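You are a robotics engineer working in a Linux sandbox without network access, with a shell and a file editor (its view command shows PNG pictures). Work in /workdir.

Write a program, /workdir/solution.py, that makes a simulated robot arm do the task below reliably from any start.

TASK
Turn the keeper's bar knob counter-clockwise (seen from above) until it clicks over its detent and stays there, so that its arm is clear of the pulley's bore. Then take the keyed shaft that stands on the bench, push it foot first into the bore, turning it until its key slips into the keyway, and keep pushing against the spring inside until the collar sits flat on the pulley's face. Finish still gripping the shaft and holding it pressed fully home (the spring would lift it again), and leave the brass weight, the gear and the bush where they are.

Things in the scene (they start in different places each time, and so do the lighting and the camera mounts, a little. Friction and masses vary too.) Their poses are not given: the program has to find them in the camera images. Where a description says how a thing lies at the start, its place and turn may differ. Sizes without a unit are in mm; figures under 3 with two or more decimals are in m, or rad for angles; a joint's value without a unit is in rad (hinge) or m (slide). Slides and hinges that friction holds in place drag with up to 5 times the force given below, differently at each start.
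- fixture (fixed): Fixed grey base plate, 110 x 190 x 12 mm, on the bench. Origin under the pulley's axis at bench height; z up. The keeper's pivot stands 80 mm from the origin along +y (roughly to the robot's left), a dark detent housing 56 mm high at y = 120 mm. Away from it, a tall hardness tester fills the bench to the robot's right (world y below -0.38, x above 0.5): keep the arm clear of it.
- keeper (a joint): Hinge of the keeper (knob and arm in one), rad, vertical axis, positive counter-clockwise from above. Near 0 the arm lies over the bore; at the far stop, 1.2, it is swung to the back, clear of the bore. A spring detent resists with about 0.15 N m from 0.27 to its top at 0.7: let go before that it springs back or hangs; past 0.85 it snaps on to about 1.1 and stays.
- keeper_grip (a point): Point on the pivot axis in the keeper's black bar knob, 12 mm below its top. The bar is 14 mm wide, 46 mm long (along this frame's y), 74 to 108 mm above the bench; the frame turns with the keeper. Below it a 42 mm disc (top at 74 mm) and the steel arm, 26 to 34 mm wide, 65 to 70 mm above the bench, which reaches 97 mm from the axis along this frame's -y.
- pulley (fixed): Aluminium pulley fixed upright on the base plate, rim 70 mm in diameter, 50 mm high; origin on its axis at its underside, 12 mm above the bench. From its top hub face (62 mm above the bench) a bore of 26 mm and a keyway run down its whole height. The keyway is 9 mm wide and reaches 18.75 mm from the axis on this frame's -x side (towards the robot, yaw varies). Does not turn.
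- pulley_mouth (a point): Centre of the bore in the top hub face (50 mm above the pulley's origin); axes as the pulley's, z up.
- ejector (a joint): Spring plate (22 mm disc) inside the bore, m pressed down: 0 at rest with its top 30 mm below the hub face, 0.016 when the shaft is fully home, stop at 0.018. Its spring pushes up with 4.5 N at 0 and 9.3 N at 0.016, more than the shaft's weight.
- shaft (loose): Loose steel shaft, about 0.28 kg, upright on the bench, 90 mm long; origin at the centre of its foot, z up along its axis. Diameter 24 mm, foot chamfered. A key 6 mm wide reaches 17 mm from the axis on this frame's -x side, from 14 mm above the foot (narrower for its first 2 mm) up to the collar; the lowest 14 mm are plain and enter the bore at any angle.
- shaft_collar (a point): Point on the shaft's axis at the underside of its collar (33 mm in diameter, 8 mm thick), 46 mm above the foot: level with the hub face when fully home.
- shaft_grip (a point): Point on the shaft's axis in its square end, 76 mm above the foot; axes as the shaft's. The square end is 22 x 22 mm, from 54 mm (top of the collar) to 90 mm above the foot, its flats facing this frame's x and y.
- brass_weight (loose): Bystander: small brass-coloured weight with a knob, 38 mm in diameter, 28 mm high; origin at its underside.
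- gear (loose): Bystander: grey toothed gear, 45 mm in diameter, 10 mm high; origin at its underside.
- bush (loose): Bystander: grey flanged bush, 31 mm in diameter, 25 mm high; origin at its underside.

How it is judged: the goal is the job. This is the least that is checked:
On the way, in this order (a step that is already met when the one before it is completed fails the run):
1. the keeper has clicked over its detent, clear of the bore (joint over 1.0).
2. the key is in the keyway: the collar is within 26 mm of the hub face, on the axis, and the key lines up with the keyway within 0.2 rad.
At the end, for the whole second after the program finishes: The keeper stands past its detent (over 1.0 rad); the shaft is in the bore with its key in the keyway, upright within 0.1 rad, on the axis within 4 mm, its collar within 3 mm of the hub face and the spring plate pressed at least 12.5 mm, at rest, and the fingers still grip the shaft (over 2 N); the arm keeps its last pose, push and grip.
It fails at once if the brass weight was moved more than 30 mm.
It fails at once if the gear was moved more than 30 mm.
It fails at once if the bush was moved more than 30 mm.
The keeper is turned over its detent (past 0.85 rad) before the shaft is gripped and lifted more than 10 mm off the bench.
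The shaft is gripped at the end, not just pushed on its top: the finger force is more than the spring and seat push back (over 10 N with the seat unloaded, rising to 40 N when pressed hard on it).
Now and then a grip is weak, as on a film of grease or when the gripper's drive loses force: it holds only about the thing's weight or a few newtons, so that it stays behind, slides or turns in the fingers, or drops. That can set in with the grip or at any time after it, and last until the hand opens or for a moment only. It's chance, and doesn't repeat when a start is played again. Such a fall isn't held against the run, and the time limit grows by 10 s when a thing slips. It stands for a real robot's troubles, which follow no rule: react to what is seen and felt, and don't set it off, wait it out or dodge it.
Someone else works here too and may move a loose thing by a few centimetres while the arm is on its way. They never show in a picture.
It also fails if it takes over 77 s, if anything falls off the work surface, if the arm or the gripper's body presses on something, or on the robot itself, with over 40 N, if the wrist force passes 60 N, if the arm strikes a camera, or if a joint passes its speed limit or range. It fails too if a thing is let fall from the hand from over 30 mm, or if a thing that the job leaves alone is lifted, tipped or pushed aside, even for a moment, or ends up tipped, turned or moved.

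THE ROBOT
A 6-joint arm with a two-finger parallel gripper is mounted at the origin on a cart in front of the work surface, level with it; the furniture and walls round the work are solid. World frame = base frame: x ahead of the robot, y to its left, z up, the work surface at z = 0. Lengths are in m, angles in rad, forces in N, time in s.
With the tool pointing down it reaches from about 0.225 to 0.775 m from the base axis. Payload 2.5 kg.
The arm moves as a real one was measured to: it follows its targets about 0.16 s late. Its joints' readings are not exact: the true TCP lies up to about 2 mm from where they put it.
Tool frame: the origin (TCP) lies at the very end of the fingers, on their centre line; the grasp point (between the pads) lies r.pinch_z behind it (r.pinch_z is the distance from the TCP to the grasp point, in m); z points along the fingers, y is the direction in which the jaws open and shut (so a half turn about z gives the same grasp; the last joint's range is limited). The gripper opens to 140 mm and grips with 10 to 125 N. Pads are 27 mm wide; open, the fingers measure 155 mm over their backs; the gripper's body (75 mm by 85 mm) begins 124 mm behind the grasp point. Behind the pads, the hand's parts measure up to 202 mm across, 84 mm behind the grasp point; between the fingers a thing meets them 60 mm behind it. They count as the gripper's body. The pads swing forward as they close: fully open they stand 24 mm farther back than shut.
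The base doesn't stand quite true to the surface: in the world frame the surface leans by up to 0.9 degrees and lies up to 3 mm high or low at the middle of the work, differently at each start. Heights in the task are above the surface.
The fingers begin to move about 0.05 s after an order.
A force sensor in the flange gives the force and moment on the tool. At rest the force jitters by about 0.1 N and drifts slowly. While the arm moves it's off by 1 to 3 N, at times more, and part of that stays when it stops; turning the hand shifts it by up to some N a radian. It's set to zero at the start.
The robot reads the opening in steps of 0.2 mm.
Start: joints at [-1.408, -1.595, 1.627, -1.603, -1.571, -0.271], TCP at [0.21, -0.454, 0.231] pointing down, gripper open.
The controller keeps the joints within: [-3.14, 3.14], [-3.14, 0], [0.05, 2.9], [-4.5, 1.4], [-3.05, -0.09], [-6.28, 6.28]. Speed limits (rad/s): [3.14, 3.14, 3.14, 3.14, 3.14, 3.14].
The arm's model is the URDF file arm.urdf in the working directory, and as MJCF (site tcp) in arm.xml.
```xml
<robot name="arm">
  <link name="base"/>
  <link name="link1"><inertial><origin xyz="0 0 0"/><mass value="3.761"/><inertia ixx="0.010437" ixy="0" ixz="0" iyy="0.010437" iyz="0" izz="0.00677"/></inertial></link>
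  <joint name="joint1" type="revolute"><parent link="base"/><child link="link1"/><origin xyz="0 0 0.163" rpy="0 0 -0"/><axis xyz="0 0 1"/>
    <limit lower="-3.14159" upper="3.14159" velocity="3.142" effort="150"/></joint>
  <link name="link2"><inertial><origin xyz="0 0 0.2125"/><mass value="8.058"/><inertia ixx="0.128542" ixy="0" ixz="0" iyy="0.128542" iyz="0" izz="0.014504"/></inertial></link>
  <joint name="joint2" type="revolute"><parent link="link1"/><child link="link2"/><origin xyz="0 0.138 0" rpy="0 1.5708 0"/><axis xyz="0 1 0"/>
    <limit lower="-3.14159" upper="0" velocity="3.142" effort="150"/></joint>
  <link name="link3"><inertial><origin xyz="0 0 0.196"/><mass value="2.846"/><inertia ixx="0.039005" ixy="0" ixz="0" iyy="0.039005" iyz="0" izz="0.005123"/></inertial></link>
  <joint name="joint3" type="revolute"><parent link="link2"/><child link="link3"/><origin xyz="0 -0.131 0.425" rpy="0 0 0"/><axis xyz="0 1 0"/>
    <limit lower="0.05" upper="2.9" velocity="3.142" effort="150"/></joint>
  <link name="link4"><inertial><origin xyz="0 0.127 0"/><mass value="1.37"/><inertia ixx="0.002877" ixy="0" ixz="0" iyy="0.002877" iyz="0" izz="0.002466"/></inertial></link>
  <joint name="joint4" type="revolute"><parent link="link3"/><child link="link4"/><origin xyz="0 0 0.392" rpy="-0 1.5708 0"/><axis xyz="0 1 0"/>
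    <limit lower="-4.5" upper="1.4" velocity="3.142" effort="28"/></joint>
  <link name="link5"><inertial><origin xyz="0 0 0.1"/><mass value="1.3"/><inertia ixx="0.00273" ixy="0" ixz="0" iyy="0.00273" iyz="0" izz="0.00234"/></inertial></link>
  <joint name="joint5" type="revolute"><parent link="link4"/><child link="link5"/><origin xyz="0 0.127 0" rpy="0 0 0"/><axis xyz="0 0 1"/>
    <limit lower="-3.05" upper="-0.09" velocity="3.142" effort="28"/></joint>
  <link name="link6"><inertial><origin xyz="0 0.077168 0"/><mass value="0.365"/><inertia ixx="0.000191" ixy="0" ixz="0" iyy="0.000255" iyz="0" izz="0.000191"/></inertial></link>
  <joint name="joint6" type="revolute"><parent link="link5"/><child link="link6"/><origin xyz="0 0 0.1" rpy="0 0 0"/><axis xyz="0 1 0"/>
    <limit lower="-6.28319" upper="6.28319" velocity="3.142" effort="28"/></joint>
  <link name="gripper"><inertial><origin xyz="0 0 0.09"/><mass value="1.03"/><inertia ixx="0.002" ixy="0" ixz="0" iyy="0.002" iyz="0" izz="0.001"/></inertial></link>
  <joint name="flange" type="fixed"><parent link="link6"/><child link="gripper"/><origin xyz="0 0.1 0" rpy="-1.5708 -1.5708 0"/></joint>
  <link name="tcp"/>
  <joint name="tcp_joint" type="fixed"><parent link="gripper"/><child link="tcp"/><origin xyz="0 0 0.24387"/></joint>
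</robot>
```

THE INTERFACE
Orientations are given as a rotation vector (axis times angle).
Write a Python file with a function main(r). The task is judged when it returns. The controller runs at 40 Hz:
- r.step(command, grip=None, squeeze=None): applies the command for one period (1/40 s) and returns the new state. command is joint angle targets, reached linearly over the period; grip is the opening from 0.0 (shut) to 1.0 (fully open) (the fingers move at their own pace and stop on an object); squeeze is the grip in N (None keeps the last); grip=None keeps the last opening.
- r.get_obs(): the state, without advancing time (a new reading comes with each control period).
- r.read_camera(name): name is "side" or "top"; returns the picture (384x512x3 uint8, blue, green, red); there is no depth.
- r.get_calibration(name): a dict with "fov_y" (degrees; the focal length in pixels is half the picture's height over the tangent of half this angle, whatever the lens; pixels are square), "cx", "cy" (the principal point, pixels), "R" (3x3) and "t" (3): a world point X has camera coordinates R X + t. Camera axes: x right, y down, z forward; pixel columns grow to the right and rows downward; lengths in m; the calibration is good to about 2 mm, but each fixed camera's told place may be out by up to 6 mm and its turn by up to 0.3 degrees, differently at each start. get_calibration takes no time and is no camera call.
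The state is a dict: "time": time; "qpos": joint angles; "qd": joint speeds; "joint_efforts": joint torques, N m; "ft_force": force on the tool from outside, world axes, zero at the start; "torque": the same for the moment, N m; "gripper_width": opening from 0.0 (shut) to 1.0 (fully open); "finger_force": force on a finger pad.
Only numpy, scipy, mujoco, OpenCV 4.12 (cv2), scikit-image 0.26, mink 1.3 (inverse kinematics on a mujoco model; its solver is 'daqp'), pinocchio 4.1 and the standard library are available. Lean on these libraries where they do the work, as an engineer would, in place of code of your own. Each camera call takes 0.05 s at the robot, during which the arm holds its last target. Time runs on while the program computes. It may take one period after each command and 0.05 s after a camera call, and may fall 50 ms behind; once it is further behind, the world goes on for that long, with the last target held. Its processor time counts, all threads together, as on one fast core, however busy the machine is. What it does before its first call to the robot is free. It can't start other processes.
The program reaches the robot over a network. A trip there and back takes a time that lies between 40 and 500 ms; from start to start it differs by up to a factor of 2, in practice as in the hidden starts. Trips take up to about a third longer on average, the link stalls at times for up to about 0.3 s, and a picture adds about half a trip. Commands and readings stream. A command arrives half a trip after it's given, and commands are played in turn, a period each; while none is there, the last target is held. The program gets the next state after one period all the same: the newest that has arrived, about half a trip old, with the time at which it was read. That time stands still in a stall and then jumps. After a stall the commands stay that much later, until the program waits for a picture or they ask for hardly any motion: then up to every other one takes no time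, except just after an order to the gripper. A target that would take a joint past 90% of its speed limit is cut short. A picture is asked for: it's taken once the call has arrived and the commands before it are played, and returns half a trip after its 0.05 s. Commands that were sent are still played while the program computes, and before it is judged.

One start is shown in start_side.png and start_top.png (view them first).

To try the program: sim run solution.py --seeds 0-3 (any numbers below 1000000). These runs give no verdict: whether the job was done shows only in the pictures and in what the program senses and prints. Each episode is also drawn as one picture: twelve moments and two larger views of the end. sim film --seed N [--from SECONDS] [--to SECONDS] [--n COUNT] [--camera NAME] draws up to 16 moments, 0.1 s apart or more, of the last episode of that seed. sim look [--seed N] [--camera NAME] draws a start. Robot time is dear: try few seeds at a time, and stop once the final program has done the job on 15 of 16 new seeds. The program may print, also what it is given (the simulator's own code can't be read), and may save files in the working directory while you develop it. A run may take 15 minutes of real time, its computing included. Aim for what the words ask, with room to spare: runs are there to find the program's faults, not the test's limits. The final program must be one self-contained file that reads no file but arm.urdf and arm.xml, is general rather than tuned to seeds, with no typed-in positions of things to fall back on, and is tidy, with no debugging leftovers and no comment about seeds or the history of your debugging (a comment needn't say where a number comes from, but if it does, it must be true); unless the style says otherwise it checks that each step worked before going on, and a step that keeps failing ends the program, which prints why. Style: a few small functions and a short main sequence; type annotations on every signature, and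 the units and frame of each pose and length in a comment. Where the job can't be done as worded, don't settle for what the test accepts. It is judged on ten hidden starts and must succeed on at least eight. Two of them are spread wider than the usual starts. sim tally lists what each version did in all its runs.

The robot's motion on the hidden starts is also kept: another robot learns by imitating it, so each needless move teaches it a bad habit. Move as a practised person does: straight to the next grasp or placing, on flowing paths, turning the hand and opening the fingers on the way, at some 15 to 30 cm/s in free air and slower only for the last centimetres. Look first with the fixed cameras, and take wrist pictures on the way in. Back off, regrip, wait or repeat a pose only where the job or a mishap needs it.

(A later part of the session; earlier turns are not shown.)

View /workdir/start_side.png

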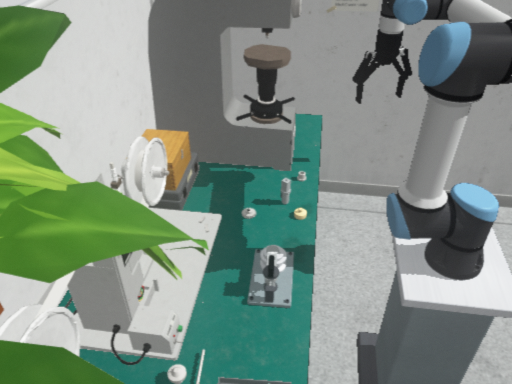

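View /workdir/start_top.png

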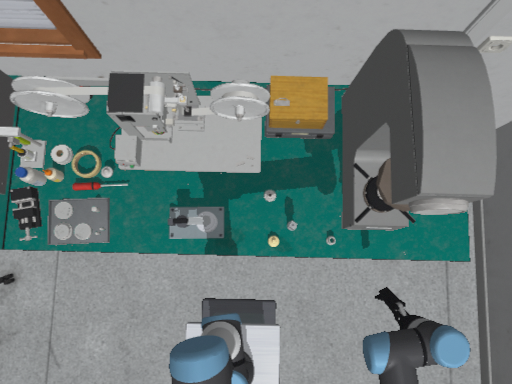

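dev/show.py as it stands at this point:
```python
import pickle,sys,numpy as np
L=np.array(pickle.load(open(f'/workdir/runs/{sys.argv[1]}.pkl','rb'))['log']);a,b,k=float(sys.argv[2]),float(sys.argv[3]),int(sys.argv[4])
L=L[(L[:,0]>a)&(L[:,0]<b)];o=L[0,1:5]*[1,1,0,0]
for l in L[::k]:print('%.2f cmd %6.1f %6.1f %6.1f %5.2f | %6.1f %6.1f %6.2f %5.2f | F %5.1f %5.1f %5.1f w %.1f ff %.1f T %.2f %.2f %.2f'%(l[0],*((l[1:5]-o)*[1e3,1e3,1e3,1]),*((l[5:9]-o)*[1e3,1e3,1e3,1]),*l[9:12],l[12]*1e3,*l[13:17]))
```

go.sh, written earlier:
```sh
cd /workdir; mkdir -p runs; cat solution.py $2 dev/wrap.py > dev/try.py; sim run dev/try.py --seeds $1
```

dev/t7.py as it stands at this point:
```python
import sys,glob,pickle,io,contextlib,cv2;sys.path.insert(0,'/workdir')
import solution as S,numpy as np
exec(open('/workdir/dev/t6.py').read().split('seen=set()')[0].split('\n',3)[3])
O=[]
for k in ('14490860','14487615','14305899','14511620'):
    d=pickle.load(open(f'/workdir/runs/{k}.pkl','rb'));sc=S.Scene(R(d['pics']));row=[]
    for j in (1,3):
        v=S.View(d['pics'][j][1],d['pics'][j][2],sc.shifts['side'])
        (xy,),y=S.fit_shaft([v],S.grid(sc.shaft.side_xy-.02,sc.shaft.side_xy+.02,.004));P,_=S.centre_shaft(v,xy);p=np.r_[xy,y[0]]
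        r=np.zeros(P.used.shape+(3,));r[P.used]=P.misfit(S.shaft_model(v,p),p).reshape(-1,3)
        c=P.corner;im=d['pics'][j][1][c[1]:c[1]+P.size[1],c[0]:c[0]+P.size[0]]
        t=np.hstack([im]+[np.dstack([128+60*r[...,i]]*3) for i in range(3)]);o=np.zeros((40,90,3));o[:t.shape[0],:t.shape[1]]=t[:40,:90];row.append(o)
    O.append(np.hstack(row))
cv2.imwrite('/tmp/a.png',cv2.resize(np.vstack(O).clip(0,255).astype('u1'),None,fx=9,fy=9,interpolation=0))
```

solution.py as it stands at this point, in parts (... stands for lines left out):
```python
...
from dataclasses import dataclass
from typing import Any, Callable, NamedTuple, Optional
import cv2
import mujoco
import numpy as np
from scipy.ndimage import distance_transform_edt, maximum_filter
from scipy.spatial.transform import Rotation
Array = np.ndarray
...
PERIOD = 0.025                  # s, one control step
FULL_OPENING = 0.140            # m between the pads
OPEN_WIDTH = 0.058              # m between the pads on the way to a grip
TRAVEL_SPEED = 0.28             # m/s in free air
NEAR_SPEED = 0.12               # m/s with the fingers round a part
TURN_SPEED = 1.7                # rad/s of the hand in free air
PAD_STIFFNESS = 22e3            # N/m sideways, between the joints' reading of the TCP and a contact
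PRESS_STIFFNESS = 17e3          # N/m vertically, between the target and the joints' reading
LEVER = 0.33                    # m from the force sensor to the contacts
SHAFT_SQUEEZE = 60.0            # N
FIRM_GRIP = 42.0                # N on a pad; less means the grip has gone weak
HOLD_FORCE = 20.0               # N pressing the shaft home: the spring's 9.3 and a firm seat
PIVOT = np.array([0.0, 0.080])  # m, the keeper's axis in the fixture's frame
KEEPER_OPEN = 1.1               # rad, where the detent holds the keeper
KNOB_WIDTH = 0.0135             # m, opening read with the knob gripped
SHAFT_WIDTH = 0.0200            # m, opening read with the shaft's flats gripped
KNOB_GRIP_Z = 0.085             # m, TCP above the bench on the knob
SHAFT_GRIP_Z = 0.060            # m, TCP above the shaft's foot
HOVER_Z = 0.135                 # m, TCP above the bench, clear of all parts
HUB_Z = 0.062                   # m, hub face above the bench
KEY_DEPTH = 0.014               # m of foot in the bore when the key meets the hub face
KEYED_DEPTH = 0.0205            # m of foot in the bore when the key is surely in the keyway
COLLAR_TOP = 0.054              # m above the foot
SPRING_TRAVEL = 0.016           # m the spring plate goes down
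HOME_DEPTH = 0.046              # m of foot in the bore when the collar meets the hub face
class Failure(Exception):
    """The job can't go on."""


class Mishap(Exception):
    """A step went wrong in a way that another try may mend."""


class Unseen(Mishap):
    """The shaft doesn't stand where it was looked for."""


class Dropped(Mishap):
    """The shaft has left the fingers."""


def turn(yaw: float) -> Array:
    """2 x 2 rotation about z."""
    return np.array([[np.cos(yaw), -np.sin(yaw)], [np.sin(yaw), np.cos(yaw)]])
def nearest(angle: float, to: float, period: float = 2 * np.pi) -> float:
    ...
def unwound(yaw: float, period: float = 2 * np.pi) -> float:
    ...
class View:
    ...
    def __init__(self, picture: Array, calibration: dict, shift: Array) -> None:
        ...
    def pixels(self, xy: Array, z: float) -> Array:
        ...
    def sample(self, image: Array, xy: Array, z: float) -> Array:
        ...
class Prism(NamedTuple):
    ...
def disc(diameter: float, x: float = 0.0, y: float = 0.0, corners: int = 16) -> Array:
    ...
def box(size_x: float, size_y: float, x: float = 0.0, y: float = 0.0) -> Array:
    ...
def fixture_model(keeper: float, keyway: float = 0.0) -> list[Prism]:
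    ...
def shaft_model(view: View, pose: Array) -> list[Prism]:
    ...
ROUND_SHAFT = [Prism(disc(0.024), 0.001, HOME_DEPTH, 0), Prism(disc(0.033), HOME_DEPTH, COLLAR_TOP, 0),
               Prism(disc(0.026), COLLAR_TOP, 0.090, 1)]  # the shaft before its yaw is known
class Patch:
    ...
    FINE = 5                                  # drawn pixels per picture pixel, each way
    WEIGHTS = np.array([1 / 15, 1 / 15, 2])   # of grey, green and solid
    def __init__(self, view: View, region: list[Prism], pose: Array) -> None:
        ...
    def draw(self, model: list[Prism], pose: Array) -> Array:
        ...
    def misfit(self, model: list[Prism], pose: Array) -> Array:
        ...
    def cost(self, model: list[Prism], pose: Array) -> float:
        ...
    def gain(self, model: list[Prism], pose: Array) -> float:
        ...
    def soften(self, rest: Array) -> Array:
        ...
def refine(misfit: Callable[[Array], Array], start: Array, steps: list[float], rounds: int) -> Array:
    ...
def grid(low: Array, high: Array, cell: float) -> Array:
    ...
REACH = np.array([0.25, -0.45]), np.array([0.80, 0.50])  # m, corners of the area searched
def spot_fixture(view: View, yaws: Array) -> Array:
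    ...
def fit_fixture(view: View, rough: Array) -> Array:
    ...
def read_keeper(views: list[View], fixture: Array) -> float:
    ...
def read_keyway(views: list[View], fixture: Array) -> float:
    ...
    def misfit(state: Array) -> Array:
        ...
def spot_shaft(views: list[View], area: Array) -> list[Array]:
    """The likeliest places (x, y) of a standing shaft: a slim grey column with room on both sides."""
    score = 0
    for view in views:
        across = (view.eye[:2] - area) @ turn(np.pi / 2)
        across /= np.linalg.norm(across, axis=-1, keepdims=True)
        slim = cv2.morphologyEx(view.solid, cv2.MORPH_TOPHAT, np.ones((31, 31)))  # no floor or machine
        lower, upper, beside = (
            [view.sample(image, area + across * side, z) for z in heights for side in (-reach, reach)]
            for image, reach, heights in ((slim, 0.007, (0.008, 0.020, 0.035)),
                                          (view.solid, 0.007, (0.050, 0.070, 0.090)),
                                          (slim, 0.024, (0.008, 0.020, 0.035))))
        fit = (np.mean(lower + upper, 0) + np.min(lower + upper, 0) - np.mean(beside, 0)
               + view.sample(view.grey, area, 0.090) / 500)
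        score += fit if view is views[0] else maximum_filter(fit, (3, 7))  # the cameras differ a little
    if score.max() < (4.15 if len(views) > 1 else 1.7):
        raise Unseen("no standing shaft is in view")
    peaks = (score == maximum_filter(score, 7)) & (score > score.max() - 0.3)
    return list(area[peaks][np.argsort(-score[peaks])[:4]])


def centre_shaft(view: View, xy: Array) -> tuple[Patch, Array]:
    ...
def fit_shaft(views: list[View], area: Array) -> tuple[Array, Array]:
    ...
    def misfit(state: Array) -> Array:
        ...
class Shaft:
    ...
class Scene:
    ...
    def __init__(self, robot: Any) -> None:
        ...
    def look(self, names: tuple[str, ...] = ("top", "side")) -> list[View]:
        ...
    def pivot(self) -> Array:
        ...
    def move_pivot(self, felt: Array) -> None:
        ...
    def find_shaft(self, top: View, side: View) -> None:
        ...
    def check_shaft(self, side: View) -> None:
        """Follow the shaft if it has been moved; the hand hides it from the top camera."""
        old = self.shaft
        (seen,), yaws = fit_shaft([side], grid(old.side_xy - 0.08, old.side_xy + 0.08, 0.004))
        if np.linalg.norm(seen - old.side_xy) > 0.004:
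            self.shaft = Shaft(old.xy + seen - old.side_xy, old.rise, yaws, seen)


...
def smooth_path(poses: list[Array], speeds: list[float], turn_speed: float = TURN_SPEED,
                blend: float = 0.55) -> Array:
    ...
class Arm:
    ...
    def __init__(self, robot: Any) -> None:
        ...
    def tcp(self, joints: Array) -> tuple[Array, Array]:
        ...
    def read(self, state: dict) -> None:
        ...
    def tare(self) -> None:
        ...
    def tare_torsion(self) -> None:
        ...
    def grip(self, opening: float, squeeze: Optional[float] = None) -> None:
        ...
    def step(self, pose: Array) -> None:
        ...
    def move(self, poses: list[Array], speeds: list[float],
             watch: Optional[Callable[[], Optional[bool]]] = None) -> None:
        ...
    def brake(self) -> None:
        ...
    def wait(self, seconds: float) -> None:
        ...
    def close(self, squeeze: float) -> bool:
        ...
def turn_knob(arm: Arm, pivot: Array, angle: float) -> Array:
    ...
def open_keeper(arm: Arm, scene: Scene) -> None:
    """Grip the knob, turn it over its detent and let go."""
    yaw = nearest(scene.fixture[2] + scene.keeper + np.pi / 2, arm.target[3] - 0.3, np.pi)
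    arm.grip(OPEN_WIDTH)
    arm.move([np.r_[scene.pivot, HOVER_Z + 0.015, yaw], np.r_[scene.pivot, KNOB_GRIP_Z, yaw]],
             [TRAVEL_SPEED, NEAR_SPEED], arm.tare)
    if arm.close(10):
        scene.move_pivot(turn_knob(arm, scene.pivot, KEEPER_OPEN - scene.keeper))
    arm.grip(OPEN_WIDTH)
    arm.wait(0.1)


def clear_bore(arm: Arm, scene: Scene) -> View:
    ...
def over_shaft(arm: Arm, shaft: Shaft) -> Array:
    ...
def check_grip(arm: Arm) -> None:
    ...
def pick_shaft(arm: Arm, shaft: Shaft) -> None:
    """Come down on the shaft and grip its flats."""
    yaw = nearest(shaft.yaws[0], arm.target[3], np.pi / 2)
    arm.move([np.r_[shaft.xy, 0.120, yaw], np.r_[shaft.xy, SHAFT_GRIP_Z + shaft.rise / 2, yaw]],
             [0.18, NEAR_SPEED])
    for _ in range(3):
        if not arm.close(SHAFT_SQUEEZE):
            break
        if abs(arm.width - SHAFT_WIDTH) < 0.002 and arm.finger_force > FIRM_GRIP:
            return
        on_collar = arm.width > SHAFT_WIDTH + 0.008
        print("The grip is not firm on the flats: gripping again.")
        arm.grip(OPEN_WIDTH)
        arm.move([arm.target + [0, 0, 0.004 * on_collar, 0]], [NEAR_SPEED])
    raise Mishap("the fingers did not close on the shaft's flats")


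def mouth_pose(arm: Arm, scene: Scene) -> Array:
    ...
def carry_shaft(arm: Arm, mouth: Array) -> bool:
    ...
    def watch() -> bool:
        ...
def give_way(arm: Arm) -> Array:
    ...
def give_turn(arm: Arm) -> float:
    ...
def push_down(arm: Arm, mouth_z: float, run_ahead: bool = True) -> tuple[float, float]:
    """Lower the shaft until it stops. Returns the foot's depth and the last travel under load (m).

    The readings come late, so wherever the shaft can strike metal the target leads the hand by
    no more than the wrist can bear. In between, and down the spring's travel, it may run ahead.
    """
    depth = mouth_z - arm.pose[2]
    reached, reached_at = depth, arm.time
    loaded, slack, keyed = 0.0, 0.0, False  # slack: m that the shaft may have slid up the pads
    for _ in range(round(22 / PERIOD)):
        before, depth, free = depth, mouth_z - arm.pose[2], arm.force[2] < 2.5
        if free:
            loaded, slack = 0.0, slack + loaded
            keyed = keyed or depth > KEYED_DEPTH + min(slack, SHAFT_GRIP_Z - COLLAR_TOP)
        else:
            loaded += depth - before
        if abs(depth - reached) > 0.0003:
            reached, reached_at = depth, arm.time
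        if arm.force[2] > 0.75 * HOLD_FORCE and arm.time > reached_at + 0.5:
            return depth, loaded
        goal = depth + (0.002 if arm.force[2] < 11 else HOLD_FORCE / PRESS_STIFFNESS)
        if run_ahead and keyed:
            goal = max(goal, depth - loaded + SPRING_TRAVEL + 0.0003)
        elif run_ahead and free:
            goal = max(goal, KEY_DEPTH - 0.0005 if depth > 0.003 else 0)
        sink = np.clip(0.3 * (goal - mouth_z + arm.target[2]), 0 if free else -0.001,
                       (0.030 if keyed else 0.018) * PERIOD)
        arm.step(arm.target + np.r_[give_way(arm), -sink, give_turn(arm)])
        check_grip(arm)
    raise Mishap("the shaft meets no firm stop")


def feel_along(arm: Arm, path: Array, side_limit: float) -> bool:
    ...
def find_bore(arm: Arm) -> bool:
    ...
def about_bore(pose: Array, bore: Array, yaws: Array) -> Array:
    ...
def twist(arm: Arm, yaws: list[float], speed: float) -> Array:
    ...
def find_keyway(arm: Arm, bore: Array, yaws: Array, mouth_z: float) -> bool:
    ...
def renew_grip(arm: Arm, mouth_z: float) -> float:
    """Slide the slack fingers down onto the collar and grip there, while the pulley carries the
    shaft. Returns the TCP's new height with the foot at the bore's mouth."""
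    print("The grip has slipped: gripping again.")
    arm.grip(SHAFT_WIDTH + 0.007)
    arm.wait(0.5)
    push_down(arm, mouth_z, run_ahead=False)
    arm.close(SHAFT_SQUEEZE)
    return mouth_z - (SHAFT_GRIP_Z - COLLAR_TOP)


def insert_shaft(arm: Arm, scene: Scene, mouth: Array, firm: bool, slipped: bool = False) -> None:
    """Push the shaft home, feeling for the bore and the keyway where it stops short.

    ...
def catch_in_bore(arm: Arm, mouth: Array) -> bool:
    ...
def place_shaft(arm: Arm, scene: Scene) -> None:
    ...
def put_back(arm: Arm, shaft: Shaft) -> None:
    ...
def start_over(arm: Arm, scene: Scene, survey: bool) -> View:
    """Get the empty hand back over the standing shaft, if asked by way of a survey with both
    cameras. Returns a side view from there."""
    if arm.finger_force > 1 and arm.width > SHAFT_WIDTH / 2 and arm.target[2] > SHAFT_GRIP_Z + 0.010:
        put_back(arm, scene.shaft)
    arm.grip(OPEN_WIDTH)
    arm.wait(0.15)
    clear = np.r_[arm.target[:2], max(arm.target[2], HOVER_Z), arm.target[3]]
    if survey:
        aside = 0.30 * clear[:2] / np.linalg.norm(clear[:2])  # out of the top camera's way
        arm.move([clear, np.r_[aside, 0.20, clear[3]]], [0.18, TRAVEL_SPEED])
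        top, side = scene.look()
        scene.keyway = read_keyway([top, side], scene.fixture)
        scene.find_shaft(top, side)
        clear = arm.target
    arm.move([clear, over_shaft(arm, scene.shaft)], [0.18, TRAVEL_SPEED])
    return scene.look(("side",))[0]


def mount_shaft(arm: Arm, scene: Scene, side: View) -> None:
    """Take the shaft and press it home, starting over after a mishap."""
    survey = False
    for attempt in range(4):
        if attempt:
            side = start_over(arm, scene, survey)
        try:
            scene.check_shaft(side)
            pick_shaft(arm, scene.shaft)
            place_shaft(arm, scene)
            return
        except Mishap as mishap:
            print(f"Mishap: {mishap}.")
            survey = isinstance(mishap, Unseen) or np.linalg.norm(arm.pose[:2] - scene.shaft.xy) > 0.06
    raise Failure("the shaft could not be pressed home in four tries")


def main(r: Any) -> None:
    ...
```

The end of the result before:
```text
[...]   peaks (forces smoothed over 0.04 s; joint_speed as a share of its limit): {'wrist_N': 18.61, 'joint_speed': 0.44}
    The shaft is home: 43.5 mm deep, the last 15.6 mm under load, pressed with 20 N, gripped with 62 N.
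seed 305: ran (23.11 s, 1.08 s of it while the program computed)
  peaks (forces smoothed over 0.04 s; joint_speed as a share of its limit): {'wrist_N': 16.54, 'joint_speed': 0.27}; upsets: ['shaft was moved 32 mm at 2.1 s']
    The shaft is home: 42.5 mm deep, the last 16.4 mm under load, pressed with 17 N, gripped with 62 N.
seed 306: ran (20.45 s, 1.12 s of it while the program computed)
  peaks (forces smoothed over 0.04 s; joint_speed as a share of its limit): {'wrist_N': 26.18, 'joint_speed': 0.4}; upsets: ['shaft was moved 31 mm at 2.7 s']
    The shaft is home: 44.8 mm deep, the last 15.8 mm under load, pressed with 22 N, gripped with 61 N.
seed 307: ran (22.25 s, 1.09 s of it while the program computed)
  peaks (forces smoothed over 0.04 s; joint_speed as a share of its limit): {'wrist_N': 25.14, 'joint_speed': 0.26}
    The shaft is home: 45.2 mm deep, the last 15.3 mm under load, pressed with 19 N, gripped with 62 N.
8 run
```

```bash
cd /workdir; sim film --seed 205 --from 9 --to 47 --n 12 | tail -1; cat > dev/f5.py <<'E'

def start_over(*a): raise Failure('dev stop')
_ps=pick_shaft
def pick_shaft(arm,s): print(s); _ps(arm,s)
E
bash dev/go.sh 205-205 dev/f5.py; f=$(ls -t runs | head -1); python dev/show.py ${f%.pkl} 10.8 16 5
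```

```text
picture: /workdir/pics/part_0_205.png
seed 205: ran (15.65 s, 1.09 s of it while the program computed)
  peaks (forces smoothed over 0.04 s; joint_speed as a share of its limit): {'wrist_N': 12.82, 'joint_speed': 0.36}; upsets: ['shaft was moved 21 mm at 2.5 s']
  printed:
    Shaft(xy=array([ 0.402, -0.274]), rise=np.float64(-0.0009892330569692299), yaws=array([0.236, 1.807, 3.378, 4.948]), side_xy=array([ 0.402, -0.271]))
    The grip is not firm on the flats: gripping again.
    The grip is not firm on the flats: gripping again.
    The grip is not firm on the flats: gripping again.
    Mishap: the fingers did not close on the shaft's flats.
    Stopped: dev stop.
    /workdir/runs/15686186.pkl
seed 205 drawn, picture: /workdir/pics/film_89_205.png
1 run
10.82 cmd    0.0    0.0  113.6 -1.37 |    2.1   11.8 129.89 -1.60 | F  -0.0   0.0   0.5 w 58.0 ff 0.0 T 0.03 -0.02 -0.01
10.93 cmd   -0.3   -1.9   99.8 -1.34 |    1.0    5.5 122.87 -1.48 | F  -0.1  -0.1  -0.6 w 58.0 ff 0.0 T -0.02 -0.00 0.01
11.06 cmd   -0.3   -2.0   84.9 -1.33 |    0.2    0.4 111.85 -1.39 | F  -0.1  -0.2   0.3 w 58.0 ff 0.0 T -0.04 -0.00 0.00
11.18 cmd   -0.3   -2.0   71.1 -1.33 |   -0.1   -1.5  98.23 -1.35 | F  -0.0  -0.1   0.3 w 58.0 ff 0.0 T -0.01 -0.01 -0.00
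11.31 cmd   -0.3   -2.0   62.4 -1.33 |   -0.2   -2.0  83.77 -1.34 | F  -0.0  -0.1   0.1 w 58.0 ff 0.0 T -0.00 -0.01 -0.00
11.43 cmd   -0.3   -2.0   59.7 -1.33 |   -0.3   -2.0  71.12 -1.34 | F  -0.0  -0.1  -0.3 w 58.0 ff 0.0 T 0.00 -0.01 -0.00
11.56 cmd   -0.3   -2.0   59.5 -1.33 |   -0.4   -1.9  63.34 -1.33 | F  -0.0  -0.0  -0.9 w 58.0 ff 0.0 T 0.01 -0.01 -0.00
11.69 cmd   -0.3   -2.0   59.5 -1.33 |   -0.4   -1.9  60.27 -1.33 | F  -0.1  -0.1  -0.5 w 58.0 ff 0.0 T 0.01 0.00 -0.01
11.81 cmd   -0.3   -2.0   59.5 -1.33 |   -0.4   -2.0  59.67 -1.33 | F  -0.0  -0.1  -0.4 w 33.6 ff 0.0 T 0.01 -0.00 -0.02
11.94 cmd   -0.3   -2.0   59.5 -1.33 |   -0.1   -2.2  59.94 -1.33 | F  -1.0   0.9   6.6 w 24.4 ff 58.4 T 0.32 0.30 0.01
12.07 cmd   -0.3   -2.0   59.5 -1.33 |   -0.2   -2.2  59.89 -1.33 | F  -0.4   0.4   2.2 w 26.8 ff 19.2 T -0.00 -0.08 0.00
12.19 cmd   -0.3   -2.0   59.5 -1.33 |   -0.3   -2.0  59.52 -1.33 | F  -0.0  -0.1  -0.0 w 56.3 ff 0.0 T -0.00 -0.02 -0.00
12.32 cmd   -0.3   -2.0   59.5 -1.33 |   -0.3   -2.0  59.51 -1.33 | F  -0.0  -0.0  -0.1 w 58.0 ff 0.0 T 0.02 -0.02 -0.02
12.44 cmd   -0.3   -2.0   59.5 -1.33 |   -0.3   -2.0  59.50 -1.33 | F  -0.0  -0.1  -0.2 w 58.0 ff 0.0 T -0.01 -0.02 -0.01
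12.57 cmd   -0.3   -2.0   59.5 -1.33 |   -0.3   -2.0  59.50 -1.33 | F  -0.0  -0.1  -0.3 w 58.0 ff 0.0 T 0.00 -0.01 -0.01
12.69 cmd   -0.3   -2.0   59.5 -1.33 |   -0.3   -2.0  59.50 -1.33 | F  -0.0  -0.1  -0.4 w 37.8 ff 0.0 T -0.00 -0.00 0.00
12.82 cmd   -0.3   -2.0   59.5 -1.33 |   -0.2   -2.2  59.84 -1.33 | F  -1.2   0.5   5.4 w 24.4 ff 58.4 T 0.19 0.36 -0.00
12.94 cmd   -0.3   -2.0   59.5 -1.33 |   -0.2   -2.2  59.85 -1.33 | F  -1.1   0.5   5.1 w 24.4 ff 58.4 T 0.17 0.34 -0.01
13.07 cmd   -0.3   -2.0   59.5 -1.33 |   -0.3   -2.0  59.52 -1.33 | F  -0.1  -0.0  -0.2 w 51.0 ff 0.0 T 0.00 -0.01 -0.01
13.19 cmd   -0.3   -2.0   59.5 -1.33 |   -0.3   -2.0  59.51 -1.33 | F  -0.0  -0.1  -0.4 w 58.0 ff 0.0 T -0.01 -0.01 -0.02
13.32 cmd   -0.3   -2.0   59.5 -1.33 |   -0.3   -2.0  59.50 -1.33 | F  -0.1  -0.1  -0.5 w 58.0 ff 0.0 T 0.00 -0.00 -0.01
13.44 cmd   -0.3   -2.0   59.5 -1.33 |   -0.3   -2.0  59.50 -1.33 | F  -0.0  -0.1  -0.2 w 58.0 ff 0.0 T 0.00 -0.00 0.00
13.57 cmd   -0.3   -2.0   59.5 -1.33 |   -0.3   -2.0  59.51 -1.33 | F  -0.0  -0.1  -0.7 w 44.0 ff 0.0 T -0.00 -0.01 -0.01
13.69 cmd   -0.3   -2.0   59.5 -1.33 |   -0.1   -2.2  59.82 -1.33 | F  -0.5   0.8   5.0 w 24.4 ff 58.5 T 0.29 0.16 0.01
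13.81 cmd   -0.3   -2.0   59.5 -1.33 |   -0.1   -2.2  59.84 -1.33 | F  -0.5   0.6   4.5 w 24.4 ff 58.5 T 0.23 0.13 -0.01
13.94 cmd   -0.3   -2.0   59.5 -1.33 |   -0.3   -2.0  59.53 -1.33 | F  -0.1  -0.1  -0.4 w 44.8 ff 0.0 T -0.01 0.01 -0.01
14.07 cmd   -0.3   -2.0   59.5 -1.33 |   -0.3   -2.0  59.51 -1.33 | F  -0.1  -0.1  -0.7 w 58.0 ff 0.0 T -0.01 -0.00 -0.02
14.19 cmd   -0.3   -2.0   59.5 -1.33 |   -0.3   -2.0  59.50 -1.33 | F  -0.1  -0.1  -0.4 w 58.0 ff 0.0 T -0.01 0.00 -0.02
```

```bash
cd /workdir; python - <<'E'
s=open('solution.py').read()
def rep(a,b):
    global s
    assert s.count(a)==1,a
    s=s.replace(a,b)
rep('''        """Follow the shaft if it has been moved; the hand hides it from the top camera."""
        old = self.shaft
        (seen,), yaws =''','''        """Follow the shaft if it has been moved. The hand hides it from the top camera, and the
        side camera alone reads its yaw poorly, so the yaw is kept; the grip will tell."""
        old = self.shaft
        (seen,), _ =''')
rep("old.rise, yaws, seen)","old.rise, old.yaws, seen)")
a=s.index("        if not arm.close(SHAFT_SQUEEZE):");b=s.index("        arm.grip(OPEN_WIDTH)\n        arm.move([arm.target + [0, 0, 0.004")
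s=s[:a]+'''        arm.close(SHAFT_SQUEEZE)
        on_flats, on_collar = abs(arm.width - SHAFT_WIDTH) < 0.002, arm.width > SHAFT_WIDTH + 0.0095
        if on_flats and arm.finger_force > FIRM_GRIP:
            return
        if not (on_flats or on_collar):
            break
        print("The grip is weak or on the collar: gripping again.")
'''+s[b:]
rep('''            survey = isinstance(mishap, Unseen) or np.linalg.norm(arm.pose[:2] - scene.shaft.xy) > 0.06
''','''            near = np.linalg.norm(arm.pose[:2] - scene.shaft.xy) < 0.06
            survey = not (isinstance(mishap, Dropped) and near)  # else it merely stayed behind
''')
rep('''class Unseen(Mishap):
    """The shaft doesn't stand where it was looked for."""


''','')
rep("raise Unseen(","raise Mishap(")
rep("arm.target[2] > SHAFT_GRIP_Z + 0.010:","arm.target[2] > SHAFT_GRIP_Z + 0.014:")
open('solution.py','w').write(s)
E
cat > dev/f6.py <<'E'

# fault: the first yaw estimate is 0.35 rad out
_ps=pick_shaft;_n=[0]
def pick_shaft(arm,s):
    _n[0]+=1
    if _n[0]==1:s.yaws=s.yaws+.35
    _ps(arm,s)
E
sim run solution.py --seeds 205-205 | grep -v "printed\|drawn"; bash dev/go.sh 22-22 dev/f6.py
```

```text
seed 205: ran (20.85 s, 1.22 s of it while the program computed)
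  peaks (forces smoothed over 0.04 s; joint_speed as a share of its limit): {'wrist_N': 21.16, 'joint_speed': 0.72}; upsets: ['shaft was moved 21 mm at 2.7 s']
    The shaft is home: 46.6 mm deep, the last 16.3 mm under load, pressed with 22 N, gripped with 62 N.
1 run
seed 22: ran (36.11 s, 1.53 s of it while the program computed)
  peaks (forces smoothed over 0.04 s; joint_speed as a share of its limit): {'wrist_N': 21.77, 'joint_speed': 0.44}
  printed:
    Mishap: the fingers did not close on the shaft's flats.
    The grip went weak on the way: going in slowly.
    The shaft is home: 44.7 mm deep, the last 16.3 mm under load, pressed with 22 N, gripped with 68 N.
    /workdir/runs/15789463.pkl
seed 22 drawn, picture: /workdir/pics/film_91_22.png
1 run
```

```bash
cd /workdir; python - <<'E'
import pickle,numpy as np
for k in('15789463','14828832'):
  L=np.array(pickle.load(open(f'runs/{k}.pkl','rb'))['log']);ff=L[:,13]
  on=np.flatnonzero((ff[1:]>40)&(ff[:-1]<=40));print(k,L[on,0])
  i=on[1]
  for l in L[i-4:i+30]:print('%.2f zc %.1f z %.2f F %5.1f %5.1f %5.1f w %.1f ff %.1f'%(l[0],l[3]*1e3,l[7]*1e3,*l[9:12],l[12]*1e3,l[13]))
E
```

```text
15789463 [11.8833 17.525  18.0167]
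17.43 zc 60.6 z 60.92 F  -0.0   0.0   0.3 w 48.0 ff 0.0
17.45 zc 60.6 z 60.82 F  -0.0   0.1   0.2 w 42.0 ff 0.0
17.48 zc 60.6 z 60.74 F  -0.0   0.1   0.1 w 35.7 ff 0.0
17.48 zc 60.6 z 60.72 F  -0.0   0.1   0.1 w 33.6 ff 0.0
17.52 zc 60.6 z 60.65 F   0.5  -0.3   0.4 w 23.2 ff 1.4
17.55 zc 60.6 z 60.84 F  -0.4   0.1   3.5 w 19.7 ff 60.1
17.56 zc 60.6 z 60.94 F  -0.1   0.1   4.0 w 19.7 ff 60.0
17.59 zc 60.6 z 60.92 F  -0.3   0.2   5.0 w 19.7 ff 60.2
17.62 zc 60.6 z 60.92 F  -0.5   0.3   5.5 w 19.7 ff 60.2
17.65 zc 60.6 z 60.92 F  -0.5   0.3   4.0 w 19.7 ff 60.2
17.67 zc 60.7 z 60.92 F  -0.4   0.2   3.0 w 19.7 ff 60.3
17.69 zc 60.9 z 60.92 F  -0.4   0.2   2.3 w 19.7 ff 60.3
17.72 zc 61.3 z 60.92 F  -0.3   0.1   1.7 w 19.7 ff 60.3
17.75 zc 61.8 z 60.92 F   0.2  -0.1   0.5 w 19.7 ff 60.2
17.76 zc 62.7 z 60.91 F   0.3  -0.2   0.1 w 19.7 ff 60.2
17.78 zc 63.8 z 60.91 F   0.3  -0.1   0.0 w 19.7 ff 60.2
17.82 zc 65.2 z 60.82 F   0.5  -0.3  -1.0 w 20.6 ff 33.8
17.84 zc 67.1 z 60.80 F   0.7  -0.4  -2.1 w 21.0 ff 26.6
17.87 zc 69.2 z 60.81 F   0.5  -0.3  -2.6 w 21.0 ff 24.4
17.89 zc 71.8 z 60.83 F   0.2  -0.1  -3.2 w 21.0 ff 23.7
17.93 zc 74.7 z 60.99 F   0.0  -0.0  -3.3 w 21.0 ff 23.3
17.94 zc 77.8 z 61.17 F  -0.0  -0.0  -2.7 w 21.0 ff 23.2
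17.97 zc 81.3 z 61.60 F  -0.0   0.0  -2.3 w 21.0 ff 22.9
17.98 zc 84.9 z 62.01 F  -0.0   0.0  -1.9 w 21.0 ff 22.7
18.02 zc 88.7 z 63.13 F  -0.0  -0.0  -1.7 w 21.0 ff 22.1
18.04 zc 92.5 z 64.26 F  -0.2   0.1  -2.0 w 19.1 ff 65.4
18.07 zc 96.3 z 66.16 F  -0.2   0.1  -2.0 w 19.1 ff 65.4
18.10 zc 100.0 z 67.96 F  -0.1   0.2  -1.9 w 19.1 ff 65.4
18.12 zc 103.5 z 69.35 F  -0.1   0.1  -1.6 w 19.1 ff 65.4
18.15 zc 106.8 z 72.53 F  -0.1   0.1  -0.8 w 19.1 ff 65.4
18.18 zc 109.9 z 75.24 F  -0.1   0.0  -0.2 w 19.1 ff 65.4
18.18 zc 112.6 z 76.20 F  -0.1   0.1  -0.1 w 19.1 ff 65.4
18.18 zc 115.1 z 76.20 F  -0.1   0.1  -0.1 w 19.1 ff 65.4
18.18 zc 117.3 z 76.20 F  -0.1   0.1  -0.0 w 19.1 ff 65.4
14828832 [11.3833 15.325  29.775 ]
15.22 zc 59.9 z 60.40 F   0.0  -0.0   0.0 w 52.0 ff 0.0
15.25 zc 59.9 z 60.22 F  -0.0   0.0   0.3 w 44.0 ff 0.0
15.28 zc 59.9 z 60.13 F   0.0  -0.0   0.1 w 37.8 ff 0.0
15.30 zc 59.9 z 60.06 F   0.0   0.0   0.1 w 31.6 ff 0.0
15.32 zc 59.9 z 60.01 F   0.0   0.0   0.2 w 25.3 ff 0.0
15.35 zc 59.9 z 60.04 F  -1.2   0.2   7.5 w 19.8 ff 48.9
15.37 zc 59.9 z 60.26 F  -1.0   0.4   6.0 w 19.7 ff 60.2
15.39 zc 59.9 z 60.25 F  -0.9   0.4   5.5 w 19.7 ff 60.5
15.42 zc 59.9 z 60.24 F  -0.9   0.4   5.3 w 19.7 ff 60.5
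15.45 zc 59.9 z 60.24 F  -0.7   0.3   3.9 w 19.7 ff 60.5
15.47 zc 60.0 z 60.24 F  -0.5   0.2   2.8 w 19.7 ff 60.5
15.50 zc 60.2 z 60.25 F  -0.4   0.2   2.3 w 19.7 ff 60.5
15.53 zc 60.6 z 60.24 F  -0.3   0.1   1.6 w 19.7 ff 60.5
15.55 zc 61.2 z 60.25 F  -0.2   0.1   1.2 w 19.7 ff 60.5
15.57 zc 62.0 z 60.24 F  -0.1   0.1   0.6 w 19.7 ff 60.5
15.61 zc 63.1 z 60.24 F  -0.1   0.1   0.4 w 19.7 ff 60.5
15.63 zc 64.6 z 60.25 F  -0.1   0.0   0.1 w 19.7 ff 60.5
15.64 zc 66.4 z 60.25 F   0.0  -0.0  -0.1 w 19.7 ff 60.5
15.68 zc 68.6 z 60.26 F   0.2  -0.1  -0.5 w 19.7 ff 60.4
15.70 zc 71.1 z 60.30 F   0.6  -0.2  -1.8 w 19.7 ff 60.2
15.72 zc 74.0 z 60.34 F   0.9  -0.3  -3.4 w 19.7 ff 59.9
15.76 zc 77.2 z 60.49 F   0.5  -0.2  -4.5 w 19.7 ff 59.7
15.78 zc 80.6 z 60.65 F   0.3  -0.1  -4.5 w 19.7 ff 59.7
15.80 zc 84.2 z 61.09 F   0.2  -0.1  -3.8 w 19.7 ff 59.7
15.82 zc 88.0 z 61.77 F   0.1  -0.1  -3.0 w 19.7 ff 59.7
15.85 zc 91.8 z 62.71 F   0.1  -0.1  -2.1 w 19.7 ff 59.7
15.88 zc 95.7 z 64.41 F   0.1  -0.0  -2.0 w 19.7 ff 59.7
15.89 zc 99.5 z 64.92 F   0.1  -0.0  -1.4 w 19.7 ff 59.7
15.93 zc 103.1 z 67.97 F   0.0  -0.0  -1.1 w 19.7 ff 59.7
15.95 zc 106.6 z 69.43 F  -0.0  -0.1  -1.0 w 19.7 ff 59.7
15.97 zc 110.0 z 71.87 F  -0.0  -0.1  -0.8 w 19.7 ff 59.7
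16.01 zc 113.1 z 75.55 F  -0.0  -0.0  -0.9 w 19.7 ff 59.7
16.03 zc 116.0 z 78.60 F   0.0  -0.0  -0.5 w 19.7 ff 59.7
16.05 zc 118.7 z 80.74 F   0.0  -0.0  -0.2 w 19.7 ff 59.7
```

```bash
cd /workdir; python -m pyflakes solution.py 2>/dev/null; python - <<'E'
import ast,re
s=open('solution.py').read();t=ast.parse(s)
for n in ast.walk(t):
    if isinstance(n,ast.FunctionDef):
        if n.returns is None or any(a.annotation is None and a.arg!='self' for a in n.args.args):print('unannotated',n.name)
        if len(re.findall(r'\b'+n.name+r'\b',s))<2:print('unused',n.name)
for c in re.findall(r'^([A-Z_]+) =',s,re.M):
    if len(re.findall(r'\b'+c+r'\b',s))<2:print('unused',c)
print(len(s.splitlines()),max(map(len,s.splitlines())))
E
sim run solution.py --seeds 400-407 | grep -v "printed"
```

```text
unused main
885 106
seed 400: ran (20.65 s, 1.35 s of it while the program computed)
  peaks (forces smoothed over 0.04 s; joint_speed as a share of its limit): {'wrist_N': 23.67, 'joint_speed': 0.5}
    The shaft is home: 40.6 mm deep, the last 16.4 mm under load, pressed with 23 N, gripped with 68 N.
seed 401: ran (20.47 s, 1.17 s of it while the program computed)
  peaks (forces smoothed over 0.04 s; joint_speed as a share of its limit): {'wrist_N': 25.13, 'joint_speed': 0.26}; upsets: ['shaft was moved 19 mm at 8.7 s']
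    The shaft is home: 44.4 mm deep, the last 16.8 mm under load, pressed with 25 N, gripped with 62 N.
seed 402: ran (24.65 s, 1.33 s of it while the program computed)
  peaks (forces smoothed over 0.04 s; joint_speed as a share of its limit): {'wrist_N': 29.27, 'joint_speed': 0.31}; upsets: ['shaft was moved 20 mm at 2.8 s']
    The shaft stops 1 mm deep: feeling for the way in.
    The shaft is home: 46.7 mm deep, the last 16.1 mm under load, pressed with 27 N, gripped with 62 N.
seed 403: ran (32.05 s, 1.09 s of it while the program computed)
  peaks (forces smoothed over 0.04 s; joint_speed as a share of its limit): {'wrist_N': 22.19, 'joint_speed': 0.47}; upsets: ['shaft was moved 28 mm at 2.8 s']
    The grip went weak on the way: going in slowly.
    The shaft is home: 44.6 mm deep, the last 16.2 mm under load, pressed with 18 N, gripped with 68 N.
seed 404: ran (21.87 s, 1.18 s of it while the program computed)
  peaks (forces smoothed over 0.04 s; joint_speed as a share of its limit): {'wrist_N': 23.53, 'joint_speed': 0.56}; upsets: ['shaft was moved 27 mm at 9.2 s']
    The shaft is home: 43.9 mm deep, the last 15.5 mm under load, pressed with 17 N, gripped with 62 N.
seed 405: ran (20.99 s, 1.23 s of it while the program computed)
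  peaks (forces smoothed over 0.04 s; joint_speed as a share of its limit): {'wrist_N': 22.66, 'joint_speed': 0.47}
    The shaft is home: 45.5 mm deep, the last 16.2 mm under load, pressed with 20 N, gripped with 62 N.
seed 406: ran (30.08 s, 1.21 s of it while the program computed)
  peaks (forces smoothed over 0.04 s; joint_speed as a share of its limit): {'wrist_N': 26.65, 'joint_speed': 0.69}
    The shaft stops 15 mm deep: feeling for the way in.
    The shaft is home: 46.0 mm deep, the last 0.0 mm under load, pressed with 24 N, gripped with 62 N.
seed 407: ran (21.02 s, 1.26 s of it while the program computed)
  peaks (forces smoothed over 0.04 s; joint_speed as a share of its limit): {'wrist_N': 30.02, 'joint_speed': 0.37}
    The shaft is home: 47.6 mm deep, the last 16.1 mm under load, pressed with 29 N, gripped with 63 N.
seed 400 drawn, picture: /workdir/pics/film_99_400.png
seed 401 drawn, picture: /workdir/pics/film_99_401.png
seed 402 drawn, picture: /workdir/pics/film_99_402.png
seed 403 drawn, picture: /workdir/pics/film_99_403.png
seed 404 drawn, picture: /workdir/pics/film_99_404.png
seed 405 drawn, picture: /workdir/pics/film_99_405.png
seed 406 drawn, picture: /workdir/pics/film_99_406.png
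seed 407 drawn, picture: /workdir/pics/film_99_407.png
8 run
```

```bash
cd /workdir; sim run solution.py --seeds 408-415 | grep -v "printed\|drawn"; sim tally | tail -4; sim film --seed 400 --from 17 --to 21 --n 4 | tail -1; ls pics | grep "_4[01]"; python - <<'E'
import cv2,glob,numpy as np
O=[]
for s in range(400,416):
    im=cv2.imread(glob.glob(f'pics/film_*_{s}.png')[0])[675:,600:][170:370,210:400].copy()
    im=cv2.resize(im,None,fx=2,fy=2,interpolation=cv2.INTER_CUBIC);cv2.putText(im,str(s),(5,25),0,.8,(0,255,255),2);O.append(im)
cv2.imwrite('/tmp/a.png',np.vstack([np.hstack(O[i:i+4]) for i in range(0,16,4)]))
E
```

View /tmp/a.png

```text
seed 408: ran (20.73 s, 1.32 s of it while the program computed)
  peaks (forces smoothed over 0.04 s; joint_speed as a share of its limit): {'wrist_N': 20.23, 'joint_speed': 0.32}; upsets: ['shaft was moved 26 mm at 2.8 s']
    The shaft is home: 45.2 mm deep, the last 16.7 mm under load, pressed with 22 N, gripped with 63 N.
seed 409: ran (20.43 s, 1.23 s of it while the program computed)
  peaks (forces smoothed over 0.04 s; joint_speed as a share of its limit): {'wrist_N': 24.23, 'joint_speed': 0.62}
    The shaft is home: 45.9 mm deep, the last 16.4 mm under load, pressed with 23 N, gripped with 63 N.
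seed 410: ran (21.05 s, 1.26 s of it while the program computed)
  peaks (forces smoothed over 0.04 s; joint_speed as a share of its limit): {'wrist_N': 20.14, 'joint_speed': 0.28}
    The shaft is home: 47.0 mm deep, the last 16.4 mm under load, pressed with 15 N, gripped with 62 N.
seed 411: ran (20.0 s, 1.19 s of it while the program computed)
  peaks (forces smoothed over 0.04 s; joint_speed as a share of its limit): {'wrist_N': 22.19, 'joint_speed': 0.33}; upsets: ['shaft was moved 29 mm at 8.5 s']
    The shaft is home: 46.0 mm deep, the last 15.9 mm under load, pressed with 20 N, gripped with 62 N.
seed 412: ran (25.05 s, 1.4 s of it while the program computed)
  peaks (forces smoothed over 0.04 s; joint_speed as a share of its limit): {'wrist_N': 21.81, 'joint_speed': 0.4}
    The grip has slipped: gripping again.
    The shaft is home: 49.1 mm deep, the last -0.0 mm under load, pressed with 17 N, gripped with 75 N.
seed 413: ran (20.62 s, 1.34 s of it while the program computed)
  peaks (forces smoothed over 0.04 s; joint_speed as a share of its limit): {'wrist_N': 21.32, 'joint_speed': 0.5}; upsets: ['shaft was moved 29 mm at 8.0 s']
    The shaft is home: 46.5 mm deep, the last 16.5 mm under load, pressed with 22 N, gripped with 62 N.
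seed 414: ran (20.7 s, 1.13 s of it while the program computed)
  peaks (forces smoothed over 0.04 s; joint_speed as a share of its limit): {'wrist_N': 24.92, 'joint_speed': 0.61}
    The shaft is home: 45.9 mm deep, the last 15.8 mm under load, pressed with 19 N, gripped with 61 N.
seed 415: ran (20.01 s, 1.15 s of it while the program computed)
  peaks (forces smoothed over 0.04 s; joint_speed as a share of its limit): {'wrist_N': 24.94, 'joint_speed': 0.55}
    The shaft is home: 44.8 mm deep, the last 16.3 mm under load, pressed with 20 N, gripped with 61 N.
8 run
version 14, solution.py: 9 runs, on seeds 205,300-307; peak wrist force 26 N, highest fall 0 mm, largest shift of a thing to be left alone 0 mm
version 15, dev/try.py: 1 runs, on seeds 205; peak wrist force 13 N, highest fall 0 mm, largest shift of a thing to be left alone 0 mm
version 16, solution.py as it stands: 17 runs, on seeds 205,400-415; peak wrist force 30 N, highest fall 0 mm, largest shift of a thing to be left alone 0 mm
version 17, dev/try.py: 1 runs, on seeds 22; peak wrist force 22 N, highest fall 0 mm, largest shift of a thing to be left alone 0 mm
picture: /workdir/pics/part_1_400.png
film_107_408.png
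film_107_409.png
film_107_410.png
film_107_411.png
film_107_412.png
film_107_413.png
film_107_414.png
film_107_415.png
film_99_400.png
film_99_401.png
film_99_402.png
film_99_403.png
film_99_404.png
film_99_405.png
film_99_406.png
film_99_407.png
part_1_400.png
```

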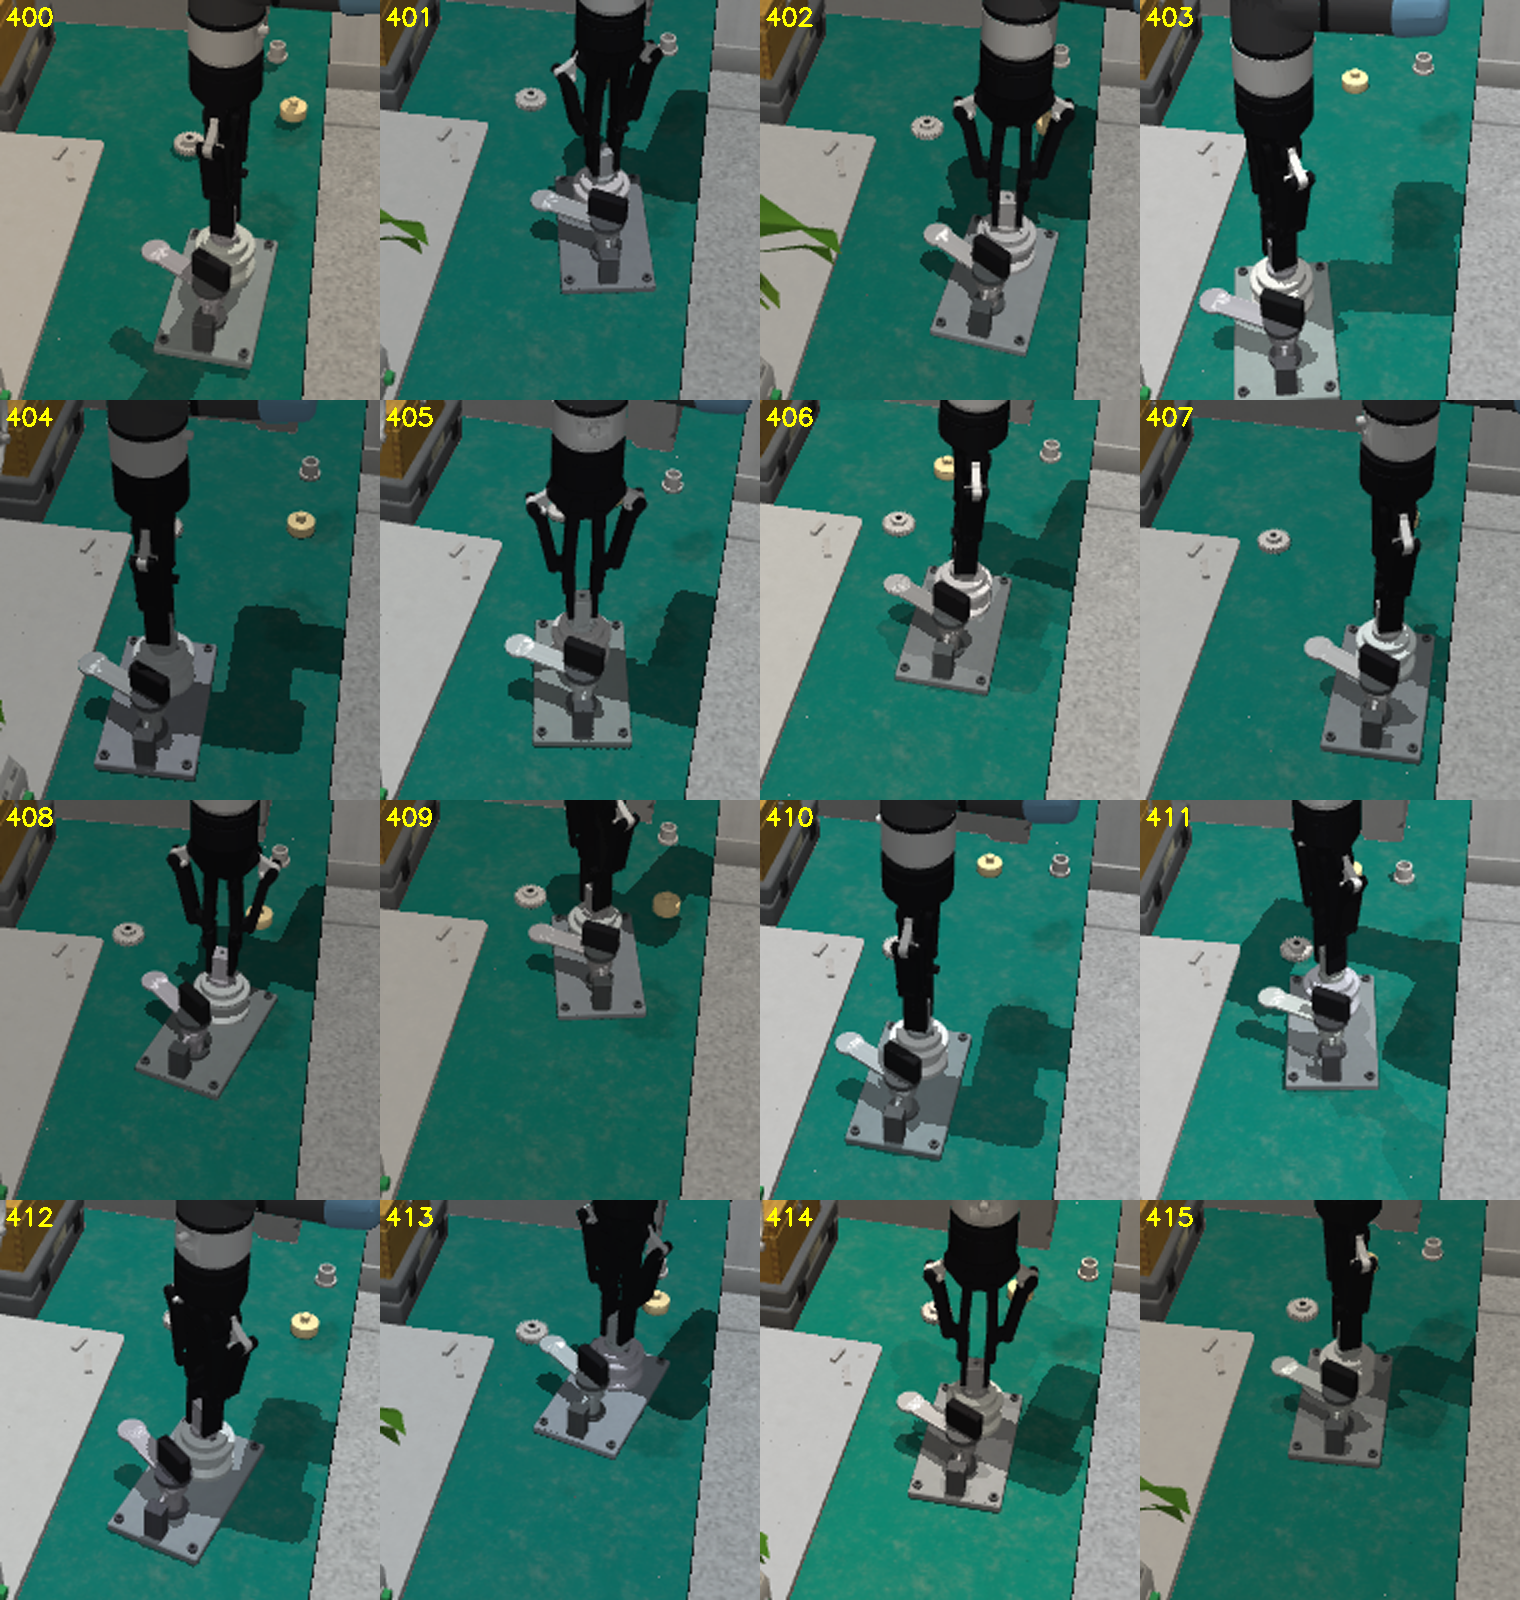

